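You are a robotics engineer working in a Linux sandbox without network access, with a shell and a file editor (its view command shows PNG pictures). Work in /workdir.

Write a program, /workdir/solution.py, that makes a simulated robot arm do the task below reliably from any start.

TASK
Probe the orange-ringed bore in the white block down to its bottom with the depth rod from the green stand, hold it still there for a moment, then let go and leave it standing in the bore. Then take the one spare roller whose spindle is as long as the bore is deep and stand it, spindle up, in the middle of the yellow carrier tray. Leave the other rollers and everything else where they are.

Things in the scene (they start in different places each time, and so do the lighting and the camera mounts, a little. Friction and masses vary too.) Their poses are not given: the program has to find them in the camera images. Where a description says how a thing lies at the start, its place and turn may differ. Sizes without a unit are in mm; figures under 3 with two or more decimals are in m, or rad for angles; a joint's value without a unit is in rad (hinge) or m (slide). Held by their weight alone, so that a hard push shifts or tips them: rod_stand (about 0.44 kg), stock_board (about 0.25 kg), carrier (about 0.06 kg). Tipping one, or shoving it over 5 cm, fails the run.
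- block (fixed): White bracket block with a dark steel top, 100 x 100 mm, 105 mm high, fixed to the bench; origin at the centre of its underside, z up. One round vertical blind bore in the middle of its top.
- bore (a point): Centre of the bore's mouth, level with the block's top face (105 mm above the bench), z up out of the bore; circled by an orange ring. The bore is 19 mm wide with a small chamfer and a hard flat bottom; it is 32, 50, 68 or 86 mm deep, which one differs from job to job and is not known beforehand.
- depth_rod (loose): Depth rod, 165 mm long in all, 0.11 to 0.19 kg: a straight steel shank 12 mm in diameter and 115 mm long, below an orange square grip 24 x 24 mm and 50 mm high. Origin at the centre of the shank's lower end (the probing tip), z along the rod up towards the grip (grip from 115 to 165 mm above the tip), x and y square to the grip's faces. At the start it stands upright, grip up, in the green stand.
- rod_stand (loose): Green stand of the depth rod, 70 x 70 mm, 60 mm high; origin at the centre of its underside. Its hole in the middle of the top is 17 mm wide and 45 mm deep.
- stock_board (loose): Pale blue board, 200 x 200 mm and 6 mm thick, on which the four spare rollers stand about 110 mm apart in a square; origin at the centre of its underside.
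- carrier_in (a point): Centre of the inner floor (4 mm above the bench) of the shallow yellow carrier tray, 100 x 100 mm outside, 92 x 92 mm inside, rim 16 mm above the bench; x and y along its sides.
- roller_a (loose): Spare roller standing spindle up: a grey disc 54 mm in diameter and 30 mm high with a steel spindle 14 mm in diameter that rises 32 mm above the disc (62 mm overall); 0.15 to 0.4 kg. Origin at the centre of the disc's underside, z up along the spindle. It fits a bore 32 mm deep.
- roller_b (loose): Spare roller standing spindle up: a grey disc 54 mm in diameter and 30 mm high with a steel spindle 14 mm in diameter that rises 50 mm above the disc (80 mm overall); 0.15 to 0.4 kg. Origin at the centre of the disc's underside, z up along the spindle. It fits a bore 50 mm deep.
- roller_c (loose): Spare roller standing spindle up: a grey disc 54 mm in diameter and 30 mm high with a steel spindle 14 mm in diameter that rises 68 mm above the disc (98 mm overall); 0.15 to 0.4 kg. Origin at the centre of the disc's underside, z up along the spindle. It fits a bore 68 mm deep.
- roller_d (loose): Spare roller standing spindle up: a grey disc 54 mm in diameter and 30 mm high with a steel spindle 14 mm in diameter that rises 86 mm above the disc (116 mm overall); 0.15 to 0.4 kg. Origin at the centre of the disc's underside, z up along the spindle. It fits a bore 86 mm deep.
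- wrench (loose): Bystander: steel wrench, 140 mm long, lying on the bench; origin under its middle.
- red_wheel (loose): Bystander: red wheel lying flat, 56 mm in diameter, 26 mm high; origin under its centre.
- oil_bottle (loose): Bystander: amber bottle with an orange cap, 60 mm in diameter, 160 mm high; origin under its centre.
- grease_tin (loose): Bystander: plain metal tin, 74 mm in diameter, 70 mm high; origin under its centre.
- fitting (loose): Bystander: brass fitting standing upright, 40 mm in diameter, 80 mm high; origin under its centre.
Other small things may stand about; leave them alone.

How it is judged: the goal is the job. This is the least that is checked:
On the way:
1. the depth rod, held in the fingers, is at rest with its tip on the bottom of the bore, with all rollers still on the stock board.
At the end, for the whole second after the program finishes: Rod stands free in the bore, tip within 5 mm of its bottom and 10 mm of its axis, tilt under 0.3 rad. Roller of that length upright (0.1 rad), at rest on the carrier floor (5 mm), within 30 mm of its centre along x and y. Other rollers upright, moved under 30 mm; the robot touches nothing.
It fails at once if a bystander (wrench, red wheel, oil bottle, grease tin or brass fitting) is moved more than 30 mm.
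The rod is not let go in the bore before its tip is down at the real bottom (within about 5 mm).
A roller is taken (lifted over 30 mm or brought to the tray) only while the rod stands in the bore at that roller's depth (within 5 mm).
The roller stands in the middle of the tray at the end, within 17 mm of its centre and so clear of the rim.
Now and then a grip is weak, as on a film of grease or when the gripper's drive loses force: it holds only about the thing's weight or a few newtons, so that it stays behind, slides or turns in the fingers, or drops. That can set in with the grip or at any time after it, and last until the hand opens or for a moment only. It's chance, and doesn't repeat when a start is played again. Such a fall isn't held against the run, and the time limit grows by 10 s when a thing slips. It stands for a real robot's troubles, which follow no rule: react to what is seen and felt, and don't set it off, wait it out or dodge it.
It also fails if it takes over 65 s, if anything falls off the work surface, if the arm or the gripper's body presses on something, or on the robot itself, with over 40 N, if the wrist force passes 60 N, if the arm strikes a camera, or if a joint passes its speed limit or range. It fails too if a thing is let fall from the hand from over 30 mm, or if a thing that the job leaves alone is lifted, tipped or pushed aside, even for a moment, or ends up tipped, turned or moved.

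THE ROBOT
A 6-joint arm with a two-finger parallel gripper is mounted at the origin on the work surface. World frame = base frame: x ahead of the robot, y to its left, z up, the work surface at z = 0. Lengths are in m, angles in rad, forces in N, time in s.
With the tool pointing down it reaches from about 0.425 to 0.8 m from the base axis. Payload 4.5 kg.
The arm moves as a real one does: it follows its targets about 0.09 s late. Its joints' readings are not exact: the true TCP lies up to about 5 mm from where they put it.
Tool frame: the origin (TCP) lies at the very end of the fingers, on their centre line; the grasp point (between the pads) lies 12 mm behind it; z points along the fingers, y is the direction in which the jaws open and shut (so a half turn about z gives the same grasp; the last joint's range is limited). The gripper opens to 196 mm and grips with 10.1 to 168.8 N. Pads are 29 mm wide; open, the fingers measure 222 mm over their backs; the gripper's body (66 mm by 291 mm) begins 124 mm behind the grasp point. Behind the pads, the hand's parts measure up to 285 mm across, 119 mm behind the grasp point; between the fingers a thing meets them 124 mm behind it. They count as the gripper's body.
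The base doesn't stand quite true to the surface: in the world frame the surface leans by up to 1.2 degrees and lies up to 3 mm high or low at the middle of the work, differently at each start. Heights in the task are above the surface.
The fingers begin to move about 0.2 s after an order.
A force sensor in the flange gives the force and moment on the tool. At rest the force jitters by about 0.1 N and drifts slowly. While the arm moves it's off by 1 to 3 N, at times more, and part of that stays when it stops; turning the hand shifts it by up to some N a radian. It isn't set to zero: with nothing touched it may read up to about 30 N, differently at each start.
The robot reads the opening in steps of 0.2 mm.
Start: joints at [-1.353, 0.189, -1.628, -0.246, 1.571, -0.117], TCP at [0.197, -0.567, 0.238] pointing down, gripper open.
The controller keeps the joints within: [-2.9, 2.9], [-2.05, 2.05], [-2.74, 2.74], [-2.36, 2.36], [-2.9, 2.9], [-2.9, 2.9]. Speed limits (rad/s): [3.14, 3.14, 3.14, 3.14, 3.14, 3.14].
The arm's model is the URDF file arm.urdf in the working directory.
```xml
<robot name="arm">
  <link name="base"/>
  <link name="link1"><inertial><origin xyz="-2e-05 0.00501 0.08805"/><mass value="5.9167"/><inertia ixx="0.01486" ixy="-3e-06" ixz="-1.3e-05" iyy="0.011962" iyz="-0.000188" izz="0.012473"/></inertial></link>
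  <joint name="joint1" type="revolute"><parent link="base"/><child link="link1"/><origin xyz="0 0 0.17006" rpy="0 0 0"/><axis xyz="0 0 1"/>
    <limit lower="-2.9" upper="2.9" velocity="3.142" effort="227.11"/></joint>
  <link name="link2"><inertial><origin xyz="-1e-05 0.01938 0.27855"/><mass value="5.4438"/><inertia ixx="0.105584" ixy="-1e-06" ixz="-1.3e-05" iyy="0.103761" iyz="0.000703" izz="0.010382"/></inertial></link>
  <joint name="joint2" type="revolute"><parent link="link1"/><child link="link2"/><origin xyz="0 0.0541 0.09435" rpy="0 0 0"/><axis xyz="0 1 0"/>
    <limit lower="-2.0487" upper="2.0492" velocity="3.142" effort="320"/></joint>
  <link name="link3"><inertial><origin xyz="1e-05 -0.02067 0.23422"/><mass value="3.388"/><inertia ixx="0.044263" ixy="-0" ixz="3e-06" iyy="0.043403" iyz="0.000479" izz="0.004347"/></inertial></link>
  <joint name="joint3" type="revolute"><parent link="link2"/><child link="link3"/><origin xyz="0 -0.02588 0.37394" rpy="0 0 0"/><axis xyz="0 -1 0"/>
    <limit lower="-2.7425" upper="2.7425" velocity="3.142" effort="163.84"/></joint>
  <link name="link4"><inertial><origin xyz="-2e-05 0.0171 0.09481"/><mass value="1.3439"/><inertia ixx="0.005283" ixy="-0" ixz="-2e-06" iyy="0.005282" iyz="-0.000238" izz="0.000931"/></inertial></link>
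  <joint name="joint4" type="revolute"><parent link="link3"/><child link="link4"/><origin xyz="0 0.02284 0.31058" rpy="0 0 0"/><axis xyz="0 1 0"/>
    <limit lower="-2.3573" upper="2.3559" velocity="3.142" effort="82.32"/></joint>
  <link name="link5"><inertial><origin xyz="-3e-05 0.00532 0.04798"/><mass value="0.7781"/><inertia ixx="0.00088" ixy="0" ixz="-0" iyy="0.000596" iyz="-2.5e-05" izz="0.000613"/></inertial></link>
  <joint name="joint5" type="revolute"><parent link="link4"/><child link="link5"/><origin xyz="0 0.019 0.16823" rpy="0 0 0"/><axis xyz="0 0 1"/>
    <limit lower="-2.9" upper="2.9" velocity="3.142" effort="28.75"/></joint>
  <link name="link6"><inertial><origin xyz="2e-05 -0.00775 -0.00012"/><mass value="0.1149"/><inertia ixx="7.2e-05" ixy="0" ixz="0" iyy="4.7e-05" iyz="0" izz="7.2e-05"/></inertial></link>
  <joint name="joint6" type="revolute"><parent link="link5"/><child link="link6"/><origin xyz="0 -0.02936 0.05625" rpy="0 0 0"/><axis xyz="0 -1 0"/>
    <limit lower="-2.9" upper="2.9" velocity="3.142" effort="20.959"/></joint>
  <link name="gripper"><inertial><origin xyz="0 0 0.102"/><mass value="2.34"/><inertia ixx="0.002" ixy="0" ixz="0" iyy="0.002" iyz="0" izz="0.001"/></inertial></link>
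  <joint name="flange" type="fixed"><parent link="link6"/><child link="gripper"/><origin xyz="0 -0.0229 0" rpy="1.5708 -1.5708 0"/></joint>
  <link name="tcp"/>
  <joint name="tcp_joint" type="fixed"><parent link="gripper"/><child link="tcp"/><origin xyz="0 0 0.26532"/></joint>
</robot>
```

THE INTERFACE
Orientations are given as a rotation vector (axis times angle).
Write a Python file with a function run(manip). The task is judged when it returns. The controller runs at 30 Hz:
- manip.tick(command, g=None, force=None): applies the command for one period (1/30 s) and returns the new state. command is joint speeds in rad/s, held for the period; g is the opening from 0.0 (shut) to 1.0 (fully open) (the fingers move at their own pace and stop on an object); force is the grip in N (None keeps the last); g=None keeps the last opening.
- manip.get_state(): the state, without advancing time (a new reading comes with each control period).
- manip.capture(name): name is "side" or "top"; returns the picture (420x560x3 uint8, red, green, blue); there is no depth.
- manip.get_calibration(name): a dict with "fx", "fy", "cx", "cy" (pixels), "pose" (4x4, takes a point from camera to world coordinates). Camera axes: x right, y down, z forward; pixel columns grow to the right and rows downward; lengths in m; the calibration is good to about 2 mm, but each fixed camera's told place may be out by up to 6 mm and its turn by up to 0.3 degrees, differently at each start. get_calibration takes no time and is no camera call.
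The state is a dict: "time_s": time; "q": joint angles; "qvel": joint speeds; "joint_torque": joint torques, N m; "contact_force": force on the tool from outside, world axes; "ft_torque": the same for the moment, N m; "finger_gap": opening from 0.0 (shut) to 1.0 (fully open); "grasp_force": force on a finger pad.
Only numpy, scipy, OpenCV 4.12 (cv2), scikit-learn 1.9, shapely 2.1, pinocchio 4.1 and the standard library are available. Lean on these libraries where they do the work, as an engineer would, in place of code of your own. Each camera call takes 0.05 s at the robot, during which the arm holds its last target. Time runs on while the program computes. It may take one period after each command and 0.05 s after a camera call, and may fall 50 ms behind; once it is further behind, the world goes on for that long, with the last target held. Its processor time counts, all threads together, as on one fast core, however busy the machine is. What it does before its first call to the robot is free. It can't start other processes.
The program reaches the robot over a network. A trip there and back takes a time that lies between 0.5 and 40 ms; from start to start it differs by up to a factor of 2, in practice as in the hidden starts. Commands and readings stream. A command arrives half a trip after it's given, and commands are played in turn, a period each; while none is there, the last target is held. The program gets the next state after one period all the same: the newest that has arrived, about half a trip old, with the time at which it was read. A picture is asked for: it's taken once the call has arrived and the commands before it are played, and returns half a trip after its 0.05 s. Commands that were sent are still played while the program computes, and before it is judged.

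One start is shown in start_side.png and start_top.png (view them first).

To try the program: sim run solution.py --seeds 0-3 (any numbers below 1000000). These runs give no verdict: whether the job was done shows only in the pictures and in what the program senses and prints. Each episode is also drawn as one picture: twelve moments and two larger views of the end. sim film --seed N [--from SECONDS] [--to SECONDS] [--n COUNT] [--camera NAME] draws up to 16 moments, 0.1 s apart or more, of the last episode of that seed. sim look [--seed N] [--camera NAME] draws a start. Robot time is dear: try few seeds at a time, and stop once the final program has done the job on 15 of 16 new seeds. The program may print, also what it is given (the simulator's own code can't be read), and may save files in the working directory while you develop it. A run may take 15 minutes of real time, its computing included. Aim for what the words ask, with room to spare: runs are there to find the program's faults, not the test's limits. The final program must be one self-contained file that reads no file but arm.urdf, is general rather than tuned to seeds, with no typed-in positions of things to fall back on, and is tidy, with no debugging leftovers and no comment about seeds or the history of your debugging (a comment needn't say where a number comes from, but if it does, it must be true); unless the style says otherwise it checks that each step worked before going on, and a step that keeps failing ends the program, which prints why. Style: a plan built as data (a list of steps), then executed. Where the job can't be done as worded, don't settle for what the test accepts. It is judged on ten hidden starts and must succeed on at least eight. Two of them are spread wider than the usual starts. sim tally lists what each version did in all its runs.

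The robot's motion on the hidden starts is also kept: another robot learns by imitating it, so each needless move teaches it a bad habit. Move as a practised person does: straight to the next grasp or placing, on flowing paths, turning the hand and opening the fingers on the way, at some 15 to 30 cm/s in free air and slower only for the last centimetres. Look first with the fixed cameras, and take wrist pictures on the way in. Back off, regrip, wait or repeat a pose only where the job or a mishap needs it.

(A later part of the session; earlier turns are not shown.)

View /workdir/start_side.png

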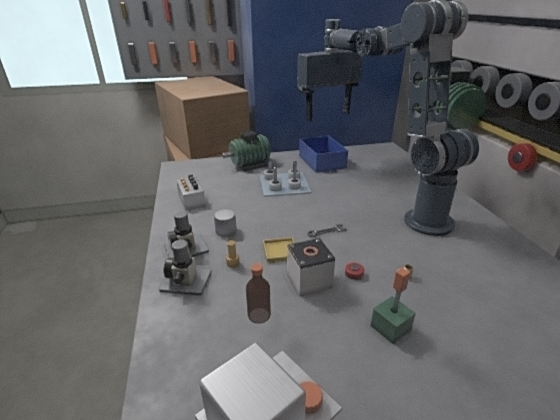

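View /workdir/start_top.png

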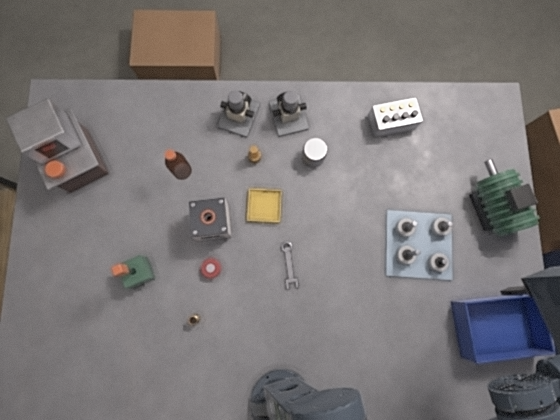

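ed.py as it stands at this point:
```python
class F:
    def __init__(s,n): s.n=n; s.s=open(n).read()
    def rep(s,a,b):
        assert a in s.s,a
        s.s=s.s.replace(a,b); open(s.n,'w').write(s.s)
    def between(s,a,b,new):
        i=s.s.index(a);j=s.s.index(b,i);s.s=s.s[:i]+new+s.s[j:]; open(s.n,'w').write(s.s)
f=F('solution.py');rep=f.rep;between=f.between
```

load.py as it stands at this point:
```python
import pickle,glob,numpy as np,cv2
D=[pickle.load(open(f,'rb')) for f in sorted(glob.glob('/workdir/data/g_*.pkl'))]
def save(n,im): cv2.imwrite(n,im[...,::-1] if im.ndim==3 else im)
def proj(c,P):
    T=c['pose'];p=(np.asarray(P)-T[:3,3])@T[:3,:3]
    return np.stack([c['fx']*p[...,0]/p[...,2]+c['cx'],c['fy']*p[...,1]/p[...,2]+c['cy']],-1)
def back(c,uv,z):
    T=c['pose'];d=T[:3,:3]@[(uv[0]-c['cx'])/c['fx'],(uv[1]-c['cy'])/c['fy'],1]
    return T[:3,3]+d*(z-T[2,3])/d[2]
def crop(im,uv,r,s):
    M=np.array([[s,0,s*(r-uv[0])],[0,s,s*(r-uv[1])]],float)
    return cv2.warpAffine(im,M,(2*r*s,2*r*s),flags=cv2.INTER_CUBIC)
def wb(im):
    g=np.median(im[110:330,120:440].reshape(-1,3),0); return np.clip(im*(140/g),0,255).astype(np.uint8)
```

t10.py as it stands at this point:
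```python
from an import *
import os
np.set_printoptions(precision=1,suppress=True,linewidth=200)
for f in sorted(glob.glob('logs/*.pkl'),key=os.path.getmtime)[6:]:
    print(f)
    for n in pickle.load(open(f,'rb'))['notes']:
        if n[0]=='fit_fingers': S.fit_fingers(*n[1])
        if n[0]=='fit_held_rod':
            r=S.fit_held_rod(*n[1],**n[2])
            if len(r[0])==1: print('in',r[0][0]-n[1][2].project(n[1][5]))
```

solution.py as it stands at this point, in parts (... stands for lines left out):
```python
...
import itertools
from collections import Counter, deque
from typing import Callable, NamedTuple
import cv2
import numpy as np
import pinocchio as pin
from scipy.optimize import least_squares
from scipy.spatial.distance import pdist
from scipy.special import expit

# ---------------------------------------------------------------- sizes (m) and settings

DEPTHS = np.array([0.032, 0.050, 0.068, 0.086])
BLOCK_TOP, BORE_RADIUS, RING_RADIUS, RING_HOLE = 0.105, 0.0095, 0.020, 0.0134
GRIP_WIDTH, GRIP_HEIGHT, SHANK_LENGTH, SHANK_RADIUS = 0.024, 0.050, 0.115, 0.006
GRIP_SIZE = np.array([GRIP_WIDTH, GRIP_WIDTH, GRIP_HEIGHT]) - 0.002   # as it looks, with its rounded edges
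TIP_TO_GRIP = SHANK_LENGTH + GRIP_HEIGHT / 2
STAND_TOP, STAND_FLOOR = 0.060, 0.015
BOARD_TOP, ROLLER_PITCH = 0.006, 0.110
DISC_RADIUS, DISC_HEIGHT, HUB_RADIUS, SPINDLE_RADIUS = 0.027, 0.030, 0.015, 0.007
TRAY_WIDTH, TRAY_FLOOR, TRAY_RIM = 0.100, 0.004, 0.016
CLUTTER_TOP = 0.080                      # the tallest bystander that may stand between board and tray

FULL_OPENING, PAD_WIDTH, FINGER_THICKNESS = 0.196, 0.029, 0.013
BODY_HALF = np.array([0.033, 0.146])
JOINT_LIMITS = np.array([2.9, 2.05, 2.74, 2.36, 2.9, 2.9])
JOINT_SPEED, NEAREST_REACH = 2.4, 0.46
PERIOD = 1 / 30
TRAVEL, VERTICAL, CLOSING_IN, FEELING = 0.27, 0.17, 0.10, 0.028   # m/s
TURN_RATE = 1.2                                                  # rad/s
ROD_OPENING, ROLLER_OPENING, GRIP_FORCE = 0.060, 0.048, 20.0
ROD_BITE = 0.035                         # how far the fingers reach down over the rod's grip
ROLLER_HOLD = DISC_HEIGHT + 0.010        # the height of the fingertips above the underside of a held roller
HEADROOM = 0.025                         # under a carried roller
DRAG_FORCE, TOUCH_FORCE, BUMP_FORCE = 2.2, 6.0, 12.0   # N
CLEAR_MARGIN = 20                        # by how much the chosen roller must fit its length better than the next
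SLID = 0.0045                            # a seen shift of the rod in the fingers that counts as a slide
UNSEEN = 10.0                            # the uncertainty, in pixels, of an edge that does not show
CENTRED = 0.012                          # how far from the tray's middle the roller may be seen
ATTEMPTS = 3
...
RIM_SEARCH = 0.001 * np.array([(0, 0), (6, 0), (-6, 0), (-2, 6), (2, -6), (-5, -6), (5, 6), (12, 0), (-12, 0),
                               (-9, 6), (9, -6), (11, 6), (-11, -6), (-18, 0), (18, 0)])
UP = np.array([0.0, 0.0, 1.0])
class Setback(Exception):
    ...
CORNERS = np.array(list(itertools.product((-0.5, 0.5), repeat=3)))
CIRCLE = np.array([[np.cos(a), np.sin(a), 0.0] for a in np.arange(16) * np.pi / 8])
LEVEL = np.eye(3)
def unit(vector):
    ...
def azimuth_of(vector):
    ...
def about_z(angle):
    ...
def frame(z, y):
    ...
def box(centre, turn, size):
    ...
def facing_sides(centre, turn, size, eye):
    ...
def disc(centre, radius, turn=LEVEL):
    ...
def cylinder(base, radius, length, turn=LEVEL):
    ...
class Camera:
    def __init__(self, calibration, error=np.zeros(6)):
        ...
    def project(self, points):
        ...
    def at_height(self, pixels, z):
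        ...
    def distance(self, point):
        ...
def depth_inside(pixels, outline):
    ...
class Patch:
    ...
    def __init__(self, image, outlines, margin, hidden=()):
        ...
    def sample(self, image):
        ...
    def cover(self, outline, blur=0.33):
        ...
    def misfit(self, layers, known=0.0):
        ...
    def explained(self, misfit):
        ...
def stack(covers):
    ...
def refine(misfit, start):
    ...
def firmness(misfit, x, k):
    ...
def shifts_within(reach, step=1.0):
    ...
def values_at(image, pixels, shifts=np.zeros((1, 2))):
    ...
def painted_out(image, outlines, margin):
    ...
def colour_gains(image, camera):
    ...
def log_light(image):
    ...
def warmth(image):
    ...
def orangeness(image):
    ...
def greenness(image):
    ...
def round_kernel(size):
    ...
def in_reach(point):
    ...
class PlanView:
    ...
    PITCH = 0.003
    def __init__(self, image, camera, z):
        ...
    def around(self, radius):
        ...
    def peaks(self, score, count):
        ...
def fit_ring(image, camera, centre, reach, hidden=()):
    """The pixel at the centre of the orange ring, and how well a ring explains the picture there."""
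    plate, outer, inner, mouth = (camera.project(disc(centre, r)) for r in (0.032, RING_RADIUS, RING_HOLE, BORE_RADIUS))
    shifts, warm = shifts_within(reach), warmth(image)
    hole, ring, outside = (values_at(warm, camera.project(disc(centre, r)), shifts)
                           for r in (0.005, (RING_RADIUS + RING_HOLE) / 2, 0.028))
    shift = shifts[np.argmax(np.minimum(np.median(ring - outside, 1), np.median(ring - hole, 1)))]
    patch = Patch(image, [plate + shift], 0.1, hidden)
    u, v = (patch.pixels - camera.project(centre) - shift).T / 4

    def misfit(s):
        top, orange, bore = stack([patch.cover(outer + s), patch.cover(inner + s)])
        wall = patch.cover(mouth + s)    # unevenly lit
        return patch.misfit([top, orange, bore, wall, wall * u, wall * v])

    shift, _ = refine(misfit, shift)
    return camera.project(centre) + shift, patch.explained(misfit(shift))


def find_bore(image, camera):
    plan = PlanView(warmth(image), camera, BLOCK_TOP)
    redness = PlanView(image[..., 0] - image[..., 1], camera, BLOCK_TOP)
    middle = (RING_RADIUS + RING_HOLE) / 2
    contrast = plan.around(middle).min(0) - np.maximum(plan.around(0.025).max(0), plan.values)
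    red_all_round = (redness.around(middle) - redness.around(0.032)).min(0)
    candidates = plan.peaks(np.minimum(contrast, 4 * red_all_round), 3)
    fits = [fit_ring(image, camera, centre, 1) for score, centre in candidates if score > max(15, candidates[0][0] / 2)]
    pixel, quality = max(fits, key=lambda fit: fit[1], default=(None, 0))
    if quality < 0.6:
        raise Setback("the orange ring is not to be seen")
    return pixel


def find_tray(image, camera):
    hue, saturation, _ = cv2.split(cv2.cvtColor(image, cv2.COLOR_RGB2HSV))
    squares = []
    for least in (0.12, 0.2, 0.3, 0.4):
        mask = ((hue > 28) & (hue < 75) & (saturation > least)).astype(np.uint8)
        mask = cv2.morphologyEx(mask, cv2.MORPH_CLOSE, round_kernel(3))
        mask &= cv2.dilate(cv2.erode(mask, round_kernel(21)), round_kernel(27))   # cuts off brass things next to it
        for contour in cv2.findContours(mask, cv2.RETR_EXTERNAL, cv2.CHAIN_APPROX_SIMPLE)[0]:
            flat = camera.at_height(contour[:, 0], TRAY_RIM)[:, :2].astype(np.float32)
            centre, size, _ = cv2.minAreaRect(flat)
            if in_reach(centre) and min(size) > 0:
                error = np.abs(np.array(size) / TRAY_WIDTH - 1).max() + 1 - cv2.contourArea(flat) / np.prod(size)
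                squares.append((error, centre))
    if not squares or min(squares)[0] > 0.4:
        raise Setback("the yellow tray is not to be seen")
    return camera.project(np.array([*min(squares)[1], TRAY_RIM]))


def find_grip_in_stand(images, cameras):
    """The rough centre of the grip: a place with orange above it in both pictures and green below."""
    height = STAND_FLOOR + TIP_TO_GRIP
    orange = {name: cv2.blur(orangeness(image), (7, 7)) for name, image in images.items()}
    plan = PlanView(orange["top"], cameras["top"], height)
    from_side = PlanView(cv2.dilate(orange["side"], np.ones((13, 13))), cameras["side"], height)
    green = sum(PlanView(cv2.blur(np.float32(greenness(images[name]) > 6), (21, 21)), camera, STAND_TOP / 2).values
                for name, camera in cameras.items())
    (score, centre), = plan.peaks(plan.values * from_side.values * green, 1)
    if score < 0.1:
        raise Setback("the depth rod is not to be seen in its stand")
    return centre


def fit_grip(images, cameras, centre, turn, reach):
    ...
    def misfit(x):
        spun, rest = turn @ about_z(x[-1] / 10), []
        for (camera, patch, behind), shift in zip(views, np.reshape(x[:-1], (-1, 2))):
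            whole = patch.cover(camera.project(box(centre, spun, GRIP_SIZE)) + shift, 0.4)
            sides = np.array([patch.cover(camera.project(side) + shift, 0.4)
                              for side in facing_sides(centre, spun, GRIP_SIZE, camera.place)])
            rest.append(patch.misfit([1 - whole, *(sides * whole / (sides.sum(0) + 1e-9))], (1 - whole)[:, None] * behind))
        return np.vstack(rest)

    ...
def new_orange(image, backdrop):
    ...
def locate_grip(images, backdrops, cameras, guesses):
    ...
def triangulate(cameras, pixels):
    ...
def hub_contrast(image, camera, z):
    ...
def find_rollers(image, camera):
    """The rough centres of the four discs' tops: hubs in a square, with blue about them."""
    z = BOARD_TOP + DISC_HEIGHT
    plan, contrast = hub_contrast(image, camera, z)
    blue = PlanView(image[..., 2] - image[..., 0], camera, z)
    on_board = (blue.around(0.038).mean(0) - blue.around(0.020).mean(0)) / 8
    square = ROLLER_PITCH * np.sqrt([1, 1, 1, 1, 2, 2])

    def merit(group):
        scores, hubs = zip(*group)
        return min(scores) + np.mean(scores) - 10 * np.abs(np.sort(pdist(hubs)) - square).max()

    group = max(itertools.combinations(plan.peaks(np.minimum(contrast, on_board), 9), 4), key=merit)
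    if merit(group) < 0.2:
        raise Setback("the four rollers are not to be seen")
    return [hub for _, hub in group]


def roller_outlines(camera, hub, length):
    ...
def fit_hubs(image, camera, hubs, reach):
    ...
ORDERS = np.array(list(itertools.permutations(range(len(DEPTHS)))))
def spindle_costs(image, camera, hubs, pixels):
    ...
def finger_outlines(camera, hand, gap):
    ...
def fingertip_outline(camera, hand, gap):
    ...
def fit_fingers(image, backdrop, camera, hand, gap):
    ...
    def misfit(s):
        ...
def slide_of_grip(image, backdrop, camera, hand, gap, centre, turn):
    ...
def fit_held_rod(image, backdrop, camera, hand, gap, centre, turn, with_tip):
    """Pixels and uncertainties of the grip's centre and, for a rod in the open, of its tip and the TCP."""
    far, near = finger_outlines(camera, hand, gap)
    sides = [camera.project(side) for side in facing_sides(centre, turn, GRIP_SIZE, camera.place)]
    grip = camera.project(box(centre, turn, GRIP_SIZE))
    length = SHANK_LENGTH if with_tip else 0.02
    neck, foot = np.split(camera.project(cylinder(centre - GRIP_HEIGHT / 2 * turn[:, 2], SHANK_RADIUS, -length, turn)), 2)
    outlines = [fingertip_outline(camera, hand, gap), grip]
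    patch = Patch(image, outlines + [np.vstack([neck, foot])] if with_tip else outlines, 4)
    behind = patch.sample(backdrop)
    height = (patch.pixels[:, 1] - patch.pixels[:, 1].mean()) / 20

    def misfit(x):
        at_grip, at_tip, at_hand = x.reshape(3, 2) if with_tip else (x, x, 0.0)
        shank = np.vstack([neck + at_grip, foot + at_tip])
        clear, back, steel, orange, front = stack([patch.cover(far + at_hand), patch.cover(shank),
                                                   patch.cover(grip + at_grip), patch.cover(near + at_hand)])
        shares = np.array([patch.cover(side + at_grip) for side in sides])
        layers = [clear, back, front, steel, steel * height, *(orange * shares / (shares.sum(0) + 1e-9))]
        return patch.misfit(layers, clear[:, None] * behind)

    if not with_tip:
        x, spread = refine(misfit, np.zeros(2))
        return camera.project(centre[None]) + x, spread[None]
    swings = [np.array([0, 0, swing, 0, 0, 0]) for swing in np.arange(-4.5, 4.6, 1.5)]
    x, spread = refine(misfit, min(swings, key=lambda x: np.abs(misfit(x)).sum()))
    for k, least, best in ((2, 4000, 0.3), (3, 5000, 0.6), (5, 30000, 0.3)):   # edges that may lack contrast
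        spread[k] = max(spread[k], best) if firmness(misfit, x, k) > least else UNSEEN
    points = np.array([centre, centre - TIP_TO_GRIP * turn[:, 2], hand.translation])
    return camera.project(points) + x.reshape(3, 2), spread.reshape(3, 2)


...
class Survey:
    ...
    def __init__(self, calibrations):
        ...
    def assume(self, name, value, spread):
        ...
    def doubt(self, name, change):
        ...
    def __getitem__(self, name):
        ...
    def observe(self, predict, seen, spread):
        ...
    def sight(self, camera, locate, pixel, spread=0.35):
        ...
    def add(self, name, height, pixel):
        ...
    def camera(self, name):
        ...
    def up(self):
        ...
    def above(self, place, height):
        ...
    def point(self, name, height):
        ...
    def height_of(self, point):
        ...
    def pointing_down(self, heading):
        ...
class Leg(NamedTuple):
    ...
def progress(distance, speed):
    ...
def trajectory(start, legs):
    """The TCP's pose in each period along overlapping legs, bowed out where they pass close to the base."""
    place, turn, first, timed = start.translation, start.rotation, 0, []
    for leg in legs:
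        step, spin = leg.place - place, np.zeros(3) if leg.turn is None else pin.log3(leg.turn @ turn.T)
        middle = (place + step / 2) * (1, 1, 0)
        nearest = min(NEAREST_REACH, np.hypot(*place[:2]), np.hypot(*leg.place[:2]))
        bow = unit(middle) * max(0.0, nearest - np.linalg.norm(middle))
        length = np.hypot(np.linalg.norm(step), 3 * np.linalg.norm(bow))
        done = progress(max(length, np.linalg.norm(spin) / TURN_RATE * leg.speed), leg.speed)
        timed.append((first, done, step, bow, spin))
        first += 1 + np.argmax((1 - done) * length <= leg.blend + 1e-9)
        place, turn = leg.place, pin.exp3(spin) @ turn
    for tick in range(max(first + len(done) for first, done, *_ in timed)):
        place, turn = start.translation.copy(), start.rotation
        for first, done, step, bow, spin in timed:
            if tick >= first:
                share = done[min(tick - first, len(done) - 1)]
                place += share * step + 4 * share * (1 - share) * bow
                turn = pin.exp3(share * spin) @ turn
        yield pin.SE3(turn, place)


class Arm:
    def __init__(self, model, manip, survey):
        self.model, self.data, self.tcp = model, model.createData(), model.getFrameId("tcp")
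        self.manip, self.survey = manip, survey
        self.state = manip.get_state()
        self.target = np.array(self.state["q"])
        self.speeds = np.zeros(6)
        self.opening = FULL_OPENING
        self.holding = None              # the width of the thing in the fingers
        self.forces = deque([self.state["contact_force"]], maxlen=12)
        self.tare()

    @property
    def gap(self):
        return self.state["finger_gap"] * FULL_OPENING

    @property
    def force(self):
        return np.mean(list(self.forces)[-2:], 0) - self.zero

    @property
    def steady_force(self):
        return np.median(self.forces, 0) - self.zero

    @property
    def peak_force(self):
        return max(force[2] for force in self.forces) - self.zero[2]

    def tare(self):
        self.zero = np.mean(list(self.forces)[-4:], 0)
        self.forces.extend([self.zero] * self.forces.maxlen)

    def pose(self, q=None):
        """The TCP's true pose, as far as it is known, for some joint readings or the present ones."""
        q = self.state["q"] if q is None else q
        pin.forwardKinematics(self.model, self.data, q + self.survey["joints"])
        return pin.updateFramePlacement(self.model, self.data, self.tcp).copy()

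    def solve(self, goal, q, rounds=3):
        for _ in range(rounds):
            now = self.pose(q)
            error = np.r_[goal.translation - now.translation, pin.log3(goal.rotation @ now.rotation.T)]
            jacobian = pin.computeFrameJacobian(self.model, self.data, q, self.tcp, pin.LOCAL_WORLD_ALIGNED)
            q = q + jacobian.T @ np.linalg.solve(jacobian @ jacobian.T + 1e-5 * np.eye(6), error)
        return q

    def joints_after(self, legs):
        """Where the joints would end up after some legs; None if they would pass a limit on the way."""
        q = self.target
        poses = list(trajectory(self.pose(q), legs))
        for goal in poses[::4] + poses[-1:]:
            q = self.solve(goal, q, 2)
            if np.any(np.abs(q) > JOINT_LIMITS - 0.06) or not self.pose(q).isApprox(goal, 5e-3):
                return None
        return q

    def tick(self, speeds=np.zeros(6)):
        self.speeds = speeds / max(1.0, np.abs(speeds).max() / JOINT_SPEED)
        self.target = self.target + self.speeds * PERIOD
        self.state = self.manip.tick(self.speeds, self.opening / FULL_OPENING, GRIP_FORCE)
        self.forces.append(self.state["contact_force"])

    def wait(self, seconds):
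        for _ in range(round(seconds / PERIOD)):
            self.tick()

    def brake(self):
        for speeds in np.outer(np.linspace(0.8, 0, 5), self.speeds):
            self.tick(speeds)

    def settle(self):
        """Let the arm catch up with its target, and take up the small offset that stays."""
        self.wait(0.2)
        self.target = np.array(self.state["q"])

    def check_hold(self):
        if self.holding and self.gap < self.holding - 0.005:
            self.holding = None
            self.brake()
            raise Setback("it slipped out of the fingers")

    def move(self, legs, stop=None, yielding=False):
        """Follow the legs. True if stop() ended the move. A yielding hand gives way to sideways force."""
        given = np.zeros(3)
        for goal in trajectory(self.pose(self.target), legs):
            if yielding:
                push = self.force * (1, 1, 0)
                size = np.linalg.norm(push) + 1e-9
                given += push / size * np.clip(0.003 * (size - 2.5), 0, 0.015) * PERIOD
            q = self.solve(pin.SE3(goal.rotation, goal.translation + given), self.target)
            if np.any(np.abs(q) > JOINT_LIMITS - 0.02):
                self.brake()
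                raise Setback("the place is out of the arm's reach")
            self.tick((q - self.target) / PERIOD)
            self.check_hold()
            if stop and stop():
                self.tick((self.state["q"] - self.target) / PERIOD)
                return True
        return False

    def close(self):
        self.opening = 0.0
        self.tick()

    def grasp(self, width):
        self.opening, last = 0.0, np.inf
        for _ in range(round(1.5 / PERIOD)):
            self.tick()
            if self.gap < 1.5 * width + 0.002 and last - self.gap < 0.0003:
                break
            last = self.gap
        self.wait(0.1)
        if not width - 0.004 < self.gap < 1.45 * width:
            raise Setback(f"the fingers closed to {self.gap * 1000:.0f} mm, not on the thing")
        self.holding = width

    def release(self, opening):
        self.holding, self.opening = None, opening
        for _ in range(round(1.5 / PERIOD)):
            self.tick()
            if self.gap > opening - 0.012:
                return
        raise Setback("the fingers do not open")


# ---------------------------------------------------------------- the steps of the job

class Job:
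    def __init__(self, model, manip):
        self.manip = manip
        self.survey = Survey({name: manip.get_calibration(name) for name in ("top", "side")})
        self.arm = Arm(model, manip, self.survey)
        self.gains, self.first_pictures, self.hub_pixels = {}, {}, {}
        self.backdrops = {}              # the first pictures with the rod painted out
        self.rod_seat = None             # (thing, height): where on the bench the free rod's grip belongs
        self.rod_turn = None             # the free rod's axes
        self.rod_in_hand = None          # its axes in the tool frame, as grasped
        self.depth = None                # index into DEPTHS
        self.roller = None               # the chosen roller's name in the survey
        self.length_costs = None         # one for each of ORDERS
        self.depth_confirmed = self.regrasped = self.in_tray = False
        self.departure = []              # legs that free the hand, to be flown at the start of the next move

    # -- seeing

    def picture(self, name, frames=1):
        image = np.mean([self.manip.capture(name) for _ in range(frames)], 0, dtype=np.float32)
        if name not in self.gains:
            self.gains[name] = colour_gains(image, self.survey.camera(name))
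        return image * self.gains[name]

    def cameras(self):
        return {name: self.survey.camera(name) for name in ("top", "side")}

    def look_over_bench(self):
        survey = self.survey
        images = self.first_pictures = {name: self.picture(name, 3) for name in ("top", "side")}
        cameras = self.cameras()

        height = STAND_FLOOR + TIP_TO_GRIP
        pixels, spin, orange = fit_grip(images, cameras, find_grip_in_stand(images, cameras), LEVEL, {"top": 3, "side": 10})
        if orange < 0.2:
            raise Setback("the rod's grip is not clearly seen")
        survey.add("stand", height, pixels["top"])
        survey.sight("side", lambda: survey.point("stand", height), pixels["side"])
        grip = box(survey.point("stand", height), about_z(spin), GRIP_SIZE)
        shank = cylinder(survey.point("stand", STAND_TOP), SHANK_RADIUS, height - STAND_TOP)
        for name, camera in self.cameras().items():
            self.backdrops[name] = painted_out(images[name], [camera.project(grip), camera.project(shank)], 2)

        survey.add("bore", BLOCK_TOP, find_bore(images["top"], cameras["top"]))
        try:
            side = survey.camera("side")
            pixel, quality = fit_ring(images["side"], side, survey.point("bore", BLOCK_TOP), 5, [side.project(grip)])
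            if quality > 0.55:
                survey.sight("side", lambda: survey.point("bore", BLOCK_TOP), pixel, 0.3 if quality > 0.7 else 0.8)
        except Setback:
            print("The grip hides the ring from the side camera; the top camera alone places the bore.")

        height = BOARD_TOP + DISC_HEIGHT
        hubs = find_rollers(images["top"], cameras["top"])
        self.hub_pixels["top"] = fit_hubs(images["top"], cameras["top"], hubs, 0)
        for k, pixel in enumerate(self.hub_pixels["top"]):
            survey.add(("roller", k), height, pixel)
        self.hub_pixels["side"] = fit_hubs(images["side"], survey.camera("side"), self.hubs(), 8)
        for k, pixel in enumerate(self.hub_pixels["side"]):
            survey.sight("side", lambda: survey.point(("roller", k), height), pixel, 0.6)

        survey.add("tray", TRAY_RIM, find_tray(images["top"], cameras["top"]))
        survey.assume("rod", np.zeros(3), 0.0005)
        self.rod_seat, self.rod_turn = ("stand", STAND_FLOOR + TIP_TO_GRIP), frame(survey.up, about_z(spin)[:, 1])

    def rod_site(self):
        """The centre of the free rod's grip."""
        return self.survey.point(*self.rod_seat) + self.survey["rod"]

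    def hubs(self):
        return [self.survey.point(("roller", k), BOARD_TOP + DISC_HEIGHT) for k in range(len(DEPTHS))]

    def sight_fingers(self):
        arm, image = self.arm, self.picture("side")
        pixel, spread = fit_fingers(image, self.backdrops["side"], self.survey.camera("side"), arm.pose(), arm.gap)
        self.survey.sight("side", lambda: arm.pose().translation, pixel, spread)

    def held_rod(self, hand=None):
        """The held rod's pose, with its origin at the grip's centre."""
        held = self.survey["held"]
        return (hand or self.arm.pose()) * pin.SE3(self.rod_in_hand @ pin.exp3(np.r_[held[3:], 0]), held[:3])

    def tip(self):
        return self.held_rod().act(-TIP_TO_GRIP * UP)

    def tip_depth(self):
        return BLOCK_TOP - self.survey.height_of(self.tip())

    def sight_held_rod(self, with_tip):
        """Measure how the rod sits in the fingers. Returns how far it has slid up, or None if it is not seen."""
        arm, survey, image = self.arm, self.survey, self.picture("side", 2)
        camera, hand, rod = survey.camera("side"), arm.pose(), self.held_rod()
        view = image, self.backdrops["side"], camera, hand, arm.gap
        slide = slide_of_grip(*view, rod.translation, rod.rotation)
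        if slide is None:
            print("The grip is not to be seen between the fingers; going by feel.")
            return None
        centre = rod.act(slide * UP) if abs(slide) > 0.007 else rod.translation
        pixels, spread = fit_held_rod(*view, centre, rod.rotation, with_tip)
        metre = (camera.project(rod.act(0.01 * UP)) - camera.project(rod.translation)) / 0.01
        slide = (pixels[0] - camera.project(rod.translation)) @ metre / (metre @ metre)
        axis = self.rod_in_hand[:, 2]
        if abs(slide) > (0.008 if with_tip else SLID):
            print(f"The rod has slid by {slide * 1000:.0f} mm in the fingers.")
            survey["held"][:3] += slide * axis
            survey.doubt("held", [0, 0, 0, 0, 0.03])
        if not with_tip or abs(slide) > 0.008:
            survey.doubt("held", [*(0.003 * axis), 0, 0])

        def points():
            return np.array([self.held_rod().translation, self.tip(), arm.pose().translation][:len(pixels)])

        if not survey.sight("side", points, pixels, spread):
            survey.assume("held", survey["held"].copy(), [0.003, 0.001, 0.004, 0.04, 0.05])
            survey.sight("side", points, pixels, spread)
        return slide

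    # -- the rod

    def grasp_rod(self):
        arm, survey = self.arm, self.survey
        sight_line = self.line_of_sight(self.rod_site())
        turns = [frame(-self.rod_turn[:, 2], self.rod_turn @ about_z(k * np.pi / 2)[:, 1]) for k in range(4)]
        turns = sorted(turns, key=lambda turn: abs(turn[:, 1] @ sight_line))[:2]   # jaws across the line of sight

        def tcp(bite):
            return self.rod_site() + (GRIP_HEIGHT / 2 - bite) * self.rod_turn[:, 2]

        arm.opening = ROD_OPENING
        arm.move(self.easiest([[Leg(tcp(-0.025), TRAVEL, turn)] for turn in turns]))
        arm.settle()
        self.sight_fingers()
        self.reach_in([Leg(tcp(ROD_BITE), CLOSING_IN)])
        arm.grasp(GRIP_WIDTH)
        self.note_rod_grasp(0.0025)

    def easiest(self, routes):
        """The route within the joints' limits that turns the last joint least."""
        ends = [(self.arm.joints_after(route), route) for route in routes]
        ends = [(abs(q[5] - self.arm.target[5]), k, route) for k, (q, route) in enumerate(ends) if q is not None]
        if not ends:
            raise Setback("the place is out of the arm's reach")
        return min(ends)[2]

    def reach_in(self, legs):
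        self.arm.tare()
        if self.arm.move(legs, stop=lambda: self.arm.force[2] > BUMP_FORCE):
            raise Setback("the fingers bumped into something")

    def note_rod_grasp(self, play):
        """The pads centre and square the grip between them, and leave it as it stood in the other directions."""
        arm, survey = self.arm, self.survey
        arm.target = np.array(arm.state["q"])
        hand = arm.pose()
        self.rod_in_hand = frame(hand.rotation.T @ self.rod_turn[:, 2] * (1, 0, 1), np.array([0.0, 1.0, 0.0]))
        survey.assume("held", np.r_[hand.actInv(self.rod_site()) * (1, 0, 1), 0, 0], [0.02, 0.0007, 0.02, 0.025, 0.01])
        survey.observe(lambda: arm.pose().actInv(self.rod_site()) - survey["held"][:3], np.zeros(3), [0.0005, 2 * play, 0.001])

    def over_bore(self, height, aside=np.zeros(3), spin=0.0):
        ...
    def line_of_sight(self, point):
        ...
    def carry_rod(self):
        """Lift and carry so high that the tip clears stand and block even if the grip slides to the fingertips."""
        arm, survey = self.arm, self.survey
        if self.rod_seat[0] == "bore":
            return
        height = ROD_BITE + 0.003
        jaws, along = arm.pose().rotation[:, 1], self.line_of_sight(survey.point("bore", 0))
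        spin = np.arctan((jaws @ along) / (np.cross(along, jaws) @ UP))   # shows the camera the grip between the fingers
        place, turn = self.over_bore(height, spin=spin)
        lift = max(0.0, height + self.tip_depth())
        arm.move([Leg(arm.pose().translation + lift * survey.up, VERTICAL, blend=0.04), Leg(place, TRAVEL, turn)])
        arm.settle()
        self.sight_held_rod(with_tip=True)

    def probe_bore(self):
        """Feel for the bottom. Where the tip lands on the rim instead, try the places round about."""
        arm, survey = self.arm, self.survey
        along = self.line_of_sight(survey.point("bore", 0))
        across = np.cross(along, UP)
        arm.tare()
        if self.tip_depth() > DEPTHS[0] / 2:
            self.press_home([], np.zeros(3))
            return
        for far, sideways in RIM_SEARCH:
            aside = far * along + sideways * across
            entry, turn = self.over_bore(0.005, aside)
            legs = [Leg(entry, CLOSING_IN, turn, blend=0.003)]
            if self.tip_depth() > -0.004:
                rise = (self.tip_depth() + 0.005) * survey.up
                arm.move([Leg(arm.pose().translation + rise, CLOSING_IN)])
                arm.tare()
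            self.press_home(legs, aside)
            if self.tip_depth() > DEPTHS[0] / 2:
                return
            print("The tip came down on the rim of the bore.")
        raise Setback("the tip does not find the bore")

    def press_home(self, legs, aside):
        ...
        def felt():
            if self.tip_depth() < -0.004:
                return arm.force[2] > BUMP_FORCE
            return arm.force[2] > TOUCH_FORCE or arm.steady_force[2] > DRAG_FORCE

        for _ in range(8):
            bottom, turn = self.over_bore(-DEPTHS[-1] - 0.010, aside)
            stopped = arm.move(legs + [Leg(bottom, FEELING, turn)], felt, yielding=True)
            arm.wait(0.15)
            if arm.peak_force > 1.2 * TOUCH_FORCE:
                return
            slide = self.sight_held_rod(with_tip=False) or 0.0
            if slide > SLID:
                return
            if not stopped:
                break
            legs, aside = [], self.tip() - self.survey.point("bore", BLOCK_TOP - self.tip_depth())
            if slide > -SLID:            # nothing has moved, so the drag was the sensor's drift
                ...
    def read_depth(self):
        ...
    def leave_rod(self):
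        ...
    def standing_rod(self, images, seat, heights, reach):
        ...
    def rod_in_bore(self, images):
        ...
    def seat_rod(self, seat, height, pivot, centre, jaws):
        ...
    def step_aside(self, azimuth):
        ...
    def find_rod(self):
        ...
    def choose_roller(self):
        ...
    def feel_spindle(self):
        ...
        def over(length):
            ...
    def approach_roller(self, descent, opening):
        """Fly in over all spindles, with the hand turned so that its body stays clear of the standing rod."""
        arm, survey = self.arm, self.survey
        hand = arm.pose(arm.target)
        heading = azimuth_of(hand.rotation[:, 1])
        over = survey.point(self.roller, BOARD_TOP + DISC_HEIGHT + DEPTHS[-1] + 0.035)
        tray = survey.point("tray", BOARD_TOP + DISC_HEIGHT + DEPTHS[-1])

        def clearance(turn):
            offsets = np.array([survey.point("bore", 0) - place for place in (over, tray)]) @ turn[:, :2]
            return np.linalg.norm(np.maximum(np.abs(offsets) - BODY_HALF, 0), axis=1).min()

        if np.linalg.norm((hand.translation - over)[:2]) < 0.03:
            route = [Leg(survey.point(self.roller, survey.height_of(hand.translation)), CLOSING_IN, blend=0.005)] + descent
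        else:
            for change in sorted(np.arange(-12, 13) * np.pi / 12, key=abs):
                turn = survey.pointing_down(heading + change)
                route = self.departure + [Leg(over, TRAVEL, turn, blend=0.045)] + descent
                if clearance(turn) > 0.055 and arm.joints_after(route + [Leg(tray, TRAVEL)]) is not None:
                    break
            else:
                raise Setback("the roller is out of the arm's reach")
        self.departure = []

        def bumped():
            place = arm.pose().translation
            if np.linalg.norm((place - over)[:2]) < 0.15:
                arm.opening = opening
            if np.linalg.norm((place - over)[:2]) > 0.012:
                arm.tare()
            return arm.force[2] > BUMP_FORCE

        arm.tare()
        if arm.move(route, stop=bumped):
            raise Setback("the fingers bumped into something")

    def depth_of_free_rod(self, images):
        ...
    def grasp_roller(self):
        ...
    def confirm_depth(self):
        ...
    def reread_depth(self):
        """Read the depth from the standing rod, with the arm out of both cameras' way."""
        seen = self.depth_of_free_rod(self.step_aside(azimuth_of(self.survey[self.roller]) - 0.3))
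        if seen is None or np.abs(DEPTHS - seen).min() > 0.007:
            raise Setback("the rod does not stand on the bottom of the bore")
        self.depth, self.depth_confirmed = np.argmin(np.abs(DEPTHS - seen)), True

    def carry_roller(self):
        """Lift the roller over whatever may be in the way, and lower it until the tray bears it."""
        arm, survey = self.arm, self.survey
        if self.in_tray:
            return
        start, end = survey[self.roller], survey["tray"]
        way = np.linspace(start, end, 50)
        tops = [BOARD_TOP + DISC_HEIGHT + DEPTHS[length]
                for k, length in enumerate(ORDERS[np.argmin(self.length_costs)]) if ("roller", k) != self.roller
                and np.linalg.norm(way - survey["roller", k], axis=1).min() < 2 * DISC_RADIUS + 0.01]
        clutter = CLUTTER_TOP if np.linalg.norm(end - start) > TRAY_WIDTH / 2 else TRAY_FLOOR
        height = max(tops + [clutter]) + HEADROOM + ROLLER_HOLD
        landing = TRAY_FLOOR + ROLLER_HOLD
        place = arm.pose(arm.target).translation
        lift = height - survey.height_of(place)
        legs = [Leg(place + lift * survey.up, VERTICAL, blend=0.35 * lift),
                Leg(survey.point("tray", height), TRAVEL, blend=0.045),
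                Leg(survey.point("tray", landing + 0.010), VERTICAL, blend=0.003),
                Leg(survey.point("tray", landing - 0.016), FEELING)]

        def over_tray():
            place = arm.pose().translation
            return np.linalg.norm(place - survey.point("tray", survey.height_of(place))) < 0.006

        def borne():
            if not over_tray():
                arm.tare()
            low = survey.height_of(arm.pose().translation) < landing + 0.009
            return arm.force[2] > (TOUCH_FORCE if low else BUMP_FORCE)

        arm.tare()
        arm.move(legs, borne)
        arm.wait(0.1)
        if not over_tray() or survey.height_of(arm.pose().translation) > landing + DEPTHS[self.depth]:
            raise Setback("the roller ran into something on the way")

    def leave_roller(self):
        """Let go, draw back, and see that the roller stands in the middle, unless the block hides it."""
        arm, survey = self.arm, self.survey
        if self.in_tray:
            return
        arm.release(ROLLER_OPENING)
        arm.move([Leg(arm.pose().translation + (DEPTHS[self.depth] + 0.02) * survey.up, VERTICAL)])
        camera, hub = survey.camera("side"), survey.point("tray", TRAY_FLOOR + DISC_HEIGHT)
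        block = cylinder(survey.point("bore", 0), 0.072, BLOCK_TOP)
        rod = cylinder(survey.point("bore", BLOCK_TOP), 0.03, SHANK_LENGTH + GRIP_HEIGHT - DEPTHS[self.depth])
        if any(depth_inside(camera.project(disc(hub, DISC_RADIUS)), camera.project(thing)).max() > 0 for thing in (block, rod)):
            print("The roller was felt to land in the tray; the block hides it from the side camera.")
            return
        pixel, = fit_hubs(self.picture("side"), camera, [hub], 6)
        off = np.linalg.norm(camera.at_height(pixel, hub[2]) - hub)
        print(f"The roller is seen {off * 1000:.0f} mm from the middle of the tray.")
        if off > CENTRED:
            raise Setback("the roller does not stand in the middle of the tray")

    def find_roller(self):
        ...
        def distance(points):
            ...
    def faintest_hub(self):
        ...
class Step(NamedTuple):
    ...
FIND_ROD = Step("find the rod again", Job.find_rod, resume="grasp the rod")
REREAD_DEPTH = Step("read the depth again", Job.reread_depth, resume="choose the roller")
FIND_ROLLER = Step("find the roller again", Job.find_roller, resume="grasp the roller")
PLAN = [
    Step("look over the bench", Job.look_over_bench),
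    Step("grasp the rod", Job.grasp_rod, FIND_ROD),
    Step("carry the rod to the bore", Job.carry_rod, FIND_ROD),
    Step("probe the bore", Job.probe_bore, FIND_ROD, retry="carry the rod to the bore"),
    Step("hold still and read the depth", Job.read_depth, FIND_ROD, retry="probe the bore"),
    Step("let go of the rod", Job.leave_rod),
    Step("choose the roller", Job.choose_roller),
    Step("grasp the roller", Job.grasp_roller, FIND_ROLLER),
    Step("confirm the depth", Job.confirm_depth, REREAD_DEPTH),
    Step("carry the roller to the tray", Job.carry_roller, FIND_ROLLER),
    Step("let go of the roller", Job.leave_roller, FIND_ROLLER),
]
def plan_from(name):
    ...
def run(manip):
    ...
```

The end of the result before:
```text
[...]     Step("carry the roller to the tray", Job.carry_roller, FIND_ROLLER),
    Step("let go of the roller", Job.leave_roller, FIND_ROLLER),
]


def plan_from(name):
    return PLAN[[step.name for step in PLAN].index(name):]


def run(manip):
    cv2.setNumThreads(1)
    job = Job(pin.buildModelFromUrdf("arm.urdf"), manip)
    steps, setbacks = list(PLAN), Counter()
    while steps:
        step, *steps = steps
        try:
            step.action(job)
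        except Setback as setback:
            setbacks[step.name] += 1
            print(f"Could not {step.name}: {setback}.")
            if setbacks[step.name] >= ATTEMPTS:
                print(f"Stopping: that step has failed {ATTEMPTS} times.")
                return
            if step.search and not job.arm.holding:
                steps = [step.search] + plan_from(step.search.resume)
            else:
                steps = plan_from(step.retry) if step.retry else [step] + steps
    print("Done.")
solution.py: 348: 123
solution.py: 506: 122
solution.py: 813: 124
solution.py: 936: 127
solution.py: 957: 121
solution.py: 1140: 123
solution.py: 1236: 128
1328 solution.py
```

```bash
cd /workdir; python - <<'E'
from ed import *
between("    def look_over_bench","    def rod_site",'''    def look_over_bench(self):
        images = self.first_pictures = {name: self.picture(name, 3) for name in ("top", "side")}
        grip = self.locate_rod(images)
        self.locate_bore(images, grip)
        self.locate_rollers(images)
        self.survey.add("tray", TRAY_RIM, find_tray(images["top"], self.survey.camera("top")))

    def locate_rod(self, images):
        """Returns the corners of the grip."""
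        survey, cameras, height = self.survey, self.cameras(), STAND_FLOOR + TIP_TO_GRIP
        rough = find_grip_in_stand(images, cameras)
        pixels, spin, orange = fit_grip(images, cameras, rough, LEVEL, {"top": 3, "side": 10})
        if orange < 0.2:
            raise Setback("the rod's grip is not clearly seen")
        survey.add("stand", height, pixels["top"])
        survey.sight("side", lambda: survey.point("stand", height), pixels["side"])
        survey.assume("rod", np.zeros(3), 0.0005)
        self.rod_seat, self.rod_turn = ("stand", height), frame(survey.up, about_z(spin)[:, 1])
        grip = box(self.rod_site(), self.rod_turn, GRIP_SIZE)
        shank = cylinder(survey.point("stand", STAND_TOP), SHANK_RADIUS, height - STAND_TOP)
        for name, camera in self.cameras().items():
            self.backdrops[name] = painted_out(images[name], [camera.project(grip), camera.project(shank)], 2)
        return grip

    def locate_bore(self, images, grip):
        survey = self.survey
        survey.add("bore", BLOCK_TOP, find_bore(images["top"], survey.camera("top")))
        side = survey.camera("side")
        pixel, quality = fit_ring(images["side"], side, survey.point("bore", BLOCK_TOP), 5, [side.project(grip)])
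        if quality > 0.55:               # else something hides the ring, and the top camera alone places it
            survey.sight("side", lambda: survey.point("bore", BLOCK_TOP), pixel, 0.3 if quality > 0.7 else 0.8)

    def locate_rollers(self, images):
        survey, height = self.survey, BOARD_TOP + DISC_HEIGHT
        top = survey.camera("top")
        self.hub_pixels["top"] = fit_hubs(images["top"], top, find_rollers(images["top"], top), 0)
        for k, pixel in enumerate(self.hub_pixels["top"]):
            survey.add(("roller", k), height, pixel)
        self.hub_pixels["side"] = fit_hubs(images["side"], survey.camera("side"), self.hubs(), 8)
        for k, pixel in enumerate(self.hub_pixels["side"]):
            survey.sight("side", lambda: survey.point(("roller", k), height), pixel, 0.6)
        self.rod_route_top = BOTTLE_TOP if self.bottle_on_way() else BLOCK_TOP

    def bottle_on_way(self):
        """Whether the bottle's orange cap shows near the line from the stand to the bore."""
        way = np.linspace(*(self.survey.point(name, BOTTLE_TOP - 0.008) for name in ("stand", "bore")), 60)
        across = unit(np.cross(way[-1] - way[0], UP))
        places = np.vstack([way[8:] + offset * across for offset in np.linspace(-0.035, 0.035, 11)])
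        orange = [values_at(cv2.blur(orangeness(self.backdrops[name]), (5, 5)), camera.project(places))
                  for name, camera in self.cameras().items()]
        return np.min(orange, 0).max() > 0.5

''')
rep("        self.rod_route_top = BOTTLE_TOP if self.bottle_on_way() else BLOCK_TOP\n","")
rep('''        self.survey.add("tray", TRAY_RIM, find_tray(images["top"], self.survey.camera("top")))
''','''        self.survey.add("tray", TRAY_RIM, find_tray(images["top"], self.survey.camera("top")))
        self.over_bottle = self.bottle_on_way()
''')
rep("        self.depth_confirmed = self.regrasped = self.in_tray = False\n","""        self.over_bottle = False         # the rod has to be carried over the oil bottle
        self.depth_confirmed = False     # the free rod has been seen standing at that depth
        self.regrasped = False           # the roller has once been tried again without a fresh look
        self.in_tray = False             # a lost roller has been found just where it belongs
""")
rep("CLUTTER_TOP = 0.080 ","BOTTLE_TOP = 0.160\nCLUTTER_TOP = 0.080 ")
rep('''    patch = Patch(image, [plate + shift], 0.1, hidden)
''','''    if any(depth_inside(inner + shift, outline).min() > -1 for outline in hidden):
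        return camera.project(centre), 0.0
    patch = Patch(image, [plate + shift], 0.1, hidden)
''')
between("        spin = np.arctan((jaws","        arm.settle()\n        self.sight_held_rod(with_tip=True)",'''        spin = np.arctan((jaws @ along) / (np.cross(along, jaws) @ UP))   # shows the grip between the fingers
        place, turn = self.over_bore(height, spin=spin)
        extra = (BOTTLE_TOP - BLOCK_TOP - 0.01) * self.over_bottle
        lift = max(0.0, height + extra + self.tip_depth())
        legs = [Leg(arm.pose().translation + lift * survey.up, VERTICAL, blend=0.04),
                Leg(place + extra * survey.up, TRAVEL, turn, blend=0.02)]
        arm.move(legs + [Leg(place, VERTICAL)] if self.over_bottle else legs)
''')
rep('''            if arm.peak_force > 1.2 * TOUCH_FORCE:
                return
''','''            binding = self.tip_depth() > DEPTHS[0] / 2 and np.linalg.norm(arm.force[:2]) > TOUCH_FORCE
            if arm.peak_force > 1.2 * TOUCH_FORCE and not binding:
                return
''')
rep("            if slide > -SLID:            #","            if slide > -SLID and not binding:   #")
rep('''        survey.observe(lambda: arm.pose().actInv(self.rod_site()) - survey["held"][:3], np.zeros(3), [0.0005, 2 * play, 0.001])''','''        survey.observe(lambda: arm.pose().actInv(self.rod_site()) - survey["held"][:3], np.zeros(3),
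                       [0.0005, 0.005, 0.001])''')
rep("def note_rod_grasp(self, play):","def note_rod_grasp(self):");rep("note_rod_grasp(0.0025)","note_rod_grasp()")
rep('''        self.reach_in([Leg(tcp(ROD_BITE), CLOSING_IN)])
''','''        arm.tare()
        if arm.move([Leg(tcp(ROD_BITE), CLOSING_IN)], stop=lambda: arm.force[2] > BUMP_FORCE):
            raise Setback("the fingers bumped into something")
''')
between("    def reach_in","    def note_rod_grasp","")
rep('''        tray = survey.point("tray", BOARD_TOP + DISC_HEIGHT + DEPTHS[-1])
''','''        beyond_rod = azimuth_of(hand.translation) > azimuth_of(survey["bore"]) + 0.1
        if beyond_rod:
            over = survey.point(self.roller, survey.height_of(hand.translation))
        tray = survey.point("tray", BOARD_TOP + DISC_HEIGHT + DEPTHS[-1])
''')
rep('''        beyond_rod = azimuth_of(hand.translation) > azimuth_of(survey["bore"]) + 0.1
        if beyond_rod:
''','''        if azimuth_of(hand.translation) > azimuth_of(survey["bore"]) + 0.1:   # the rod is on the way: stay high
''')
rep('''            route = [Leg(survey.point(self.roller, survey.height_of(hand.translation)), CLOSING_IN, blend=0.005)] + descent
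''','''            centred = survey.point(self.roller, survey.height_of(hand.translation))
            route = [Leg(centred, CLOSING_IN, blend=0.005)] + descent
''')
between("    def carry_roller","        landing = TRAY",'''    def tallest_on_way(self):
        """The height of the tallest thing that the roller may pass over on its way to the tray."""
        survey = self.survey
        way = np.linspace(survey[self.roller], survey["tray"], 50)
        things = [(("roller", k), DISC_RADIUS, BOARD_TOP + DISC_HEIGHT + DEPTHS[length])
                  for k, length in enumerate(ORDERS[np.argmin(self.length_costs)])]
        things += [("bore", BLOCK_RADIUS, BLOCK_TOP), ("bore", 0.03, self.rod_top())]
        tops = [top for name, radius, top in things if name != self.roller
                and np.linalg.norm(way - survey[name], axis=1).min() < radius + DISC_RADIUS + 0.01]
        within_tray = np.linalg.norm(way[-1] - way[0]) < TRAY_WIDTH / 4
        return max(tops + [TRAY_FLOOR if within_tray else CLUTTER_TOP])

    def rod_top(self):
        return BLOCK_TOP - DEPTHS[self.depth] + SHANK_LENGTH + GRIP_HEIGHT

    def carry_roller(self):
        """Lift the roller over whatever may be in the way, and lower it until the tray bears it."""
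        arm, survey = self.arm, self.survey
        if self.in_tray:
            return
        height = self.tallest_on_way() + HEADROOM + ROLLER_HOLD
''')
between('        block = cylinder(survey.point("bore", 0)','            print("The roller was felt','''        foot, rim = survey.point("bore", 0), camera.project(disc(hub, DISC_RADIUS))
        block_and_rod = cylinder(foot, BLOCK_RADIUS, BLOCK_TOP), cylinder(foot, 0.03, self.rod_top())
        if any(depth_inside(rim, camera.project(thing)).max() > 0 for thing in block_and_rod):
''')
rep("BLOCK_TOP, BORE_RADIUS, RING_RADIUS, RING_HOLE = 0.105, 0.0095, 0.020, 0.0134","BLOCK_TOP, BLOCK_RADIUS = 0.105, 0.071   # the radius reaches its corners\nBORE_RADIUS, RING_RADIUS, RING_HOLE = 0.0095, 0.020, 0.0134")
rep('''    neck, foot = np.split(camera.project(cylinder(centre - GRIP_HEIGHT / 2 * turn[:, 2], SHANK_RADIUS, -length, turn)), 2)
''','''    shoulder = centre - GRIP_HEIGHT / 2 * turn[:, 2]
    neck, foot = np.split(camera.project(cylinder(shoulder, SHANK_RADIUS, -length, turn)), 2)
''')
rep('''            rest.append(patch.misfit([1 - whole, *(sides * whole / (sides.sum(0) + 1e-9))], (1 - whole)[:, None] * behind))
''','''            layers = [1 - whole, *(sides * whole / (sides.sum(0) + 1e-9))]
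            rest.append(patch.misfit(layers, (1 - whole)[:, None] * behind))
''')
rep("    # -- the rod\n","    # -- the rod\n")
E
awk 'length>120{print FILENAME": "FNR": "length}' solution.py; python -m pyflakes solution.py 2>/dev/null; grep -n "^def \|^class " solution.py | awk -F'[ (]' '{print $2}' | sort | uniq -d; grep -n "print(" solution.py
cat > t11.py <<'E'
import re,numpy as np,pinocchio as pin,glob,pickle
from load import D
s=open('solution.py').read()
s=s.replace("    if merit(group) < 0.2","    LOG['rollers']=merit(group)\n    if merit(group) < 0.2").replace("    if score < 0.1:","    LOG['grip']=score\n    if score < 0.1:").replace("    if quality < 0.6:","    LOG['ring']=quality\n    if quality < 0.6:").replace("        if orange < 0.2:","        LOG['orange']=orange\n        if orange < 0.2:").replace("        if quality > 0.55:","        LOG['ringside']=quality\n        if quality > 0.55:").replace("    if not squares or","    LOG['-tray']=-min(squares)[0]\n    if not squares or").replace("        return np.min(orange, 0).max() > 0.5","        LOG['-bottle']=-np.min(orange, 0).max()\n        return np.min(orange, 0).max() > 0.5")
g={'LOG':{}};exec(s,g)
for f in glob.glob('logs/*.pkl'):
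    L=pickle.load(open(f,'rb'))
    if len(L['pics'])>6 and L['pics'][1][0]=='top' and abs(L['cal']['top']['pose'][0,3]-np.array([d['top_cal']['pose'][0,3] for d in D])).min()>1e-9:
        D.append({'top':[p[3] for p in L['pics'][:3]],'side':[p[3] for p in L['pics'][3:6]],'top_cal':L['cal']['top'],'side_cal':L['cal']['side'],'state':D[0]['state']})
class M:
    def __init__(s,d): s.d=d;s.k=0
    def get_calibration(s,n): return s.d[n+'_cal']
    def get_state(s): return s.d['state']
    def capture(s,n): s.k+=1;return s.d[n][s.k%3]
R=[]
for d in D:
    j=g['Job'](pin.buildModelFromUrdf('arm.urdf'),M(d));j.look_over_bench();R.append(dict(g['LOG']))
print(len(R))
for k in R[0]: v=np.array([r[k] for r in R]);print(k,np.sort(v)[:5].round(2),np.argsort(v)[:3],np.median(v).round(2))
E
OMP_NUM_THREADS=1 python t11.py
```

```text
solution.py:923:14: local variable 'survey' is assigned to but never used
898:            print("The grip is not to be seen between the fingers; going by feel.")
906:            print(f"The rod has slid by {slide * 1000:.0f} mm in the fingers.")
1008:            print("The tip came down on the rim of the bore.")
1051:        print(f"The rod stops {depth * 1000:.1f} mm deep: the bore is {DEPTHS[self.depth] * 1000:.0f} mm.")
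1131:            print("The pictures leave the spindle's length in doubt; feeling for it.")
1274:            print("The roller was felt to land in the tray; the block hides it from the side camera.")
1278:        print(f"The roller is seen {off * 1000:.0f} mm from the middle of the tray.")
1357:            print(f"Could not {step.name}: {setback}.")
1359:                print(f"Stopping: that step has failed {ATTEMPTS} times.")
1365:    print("Done.")
48
grip [0.48 0.49 0.76 0.79 0.98] [11  7 45] 1.29
orange [0.23 0.34 0.4  0.43 0.45] [45 31 11] 0.6
ring [0.85 0.85 0.86 0.86 0.87] [40  3 21] 0.92
ringside [0.83 0.85 0.86 0.86 0.87] [29  7  3] 0.91
rollers [0.55 0.74 0.79 0.83 0.84] [47 14 20] 1.39
-tray [-0.23 -0.2  -0.2  -0.19 -0.19] [43  0 18] -0.14
-bottle [-0.61 -0.37 -0.34 -0.29 -0.29] [35 43  3] -0.03
```

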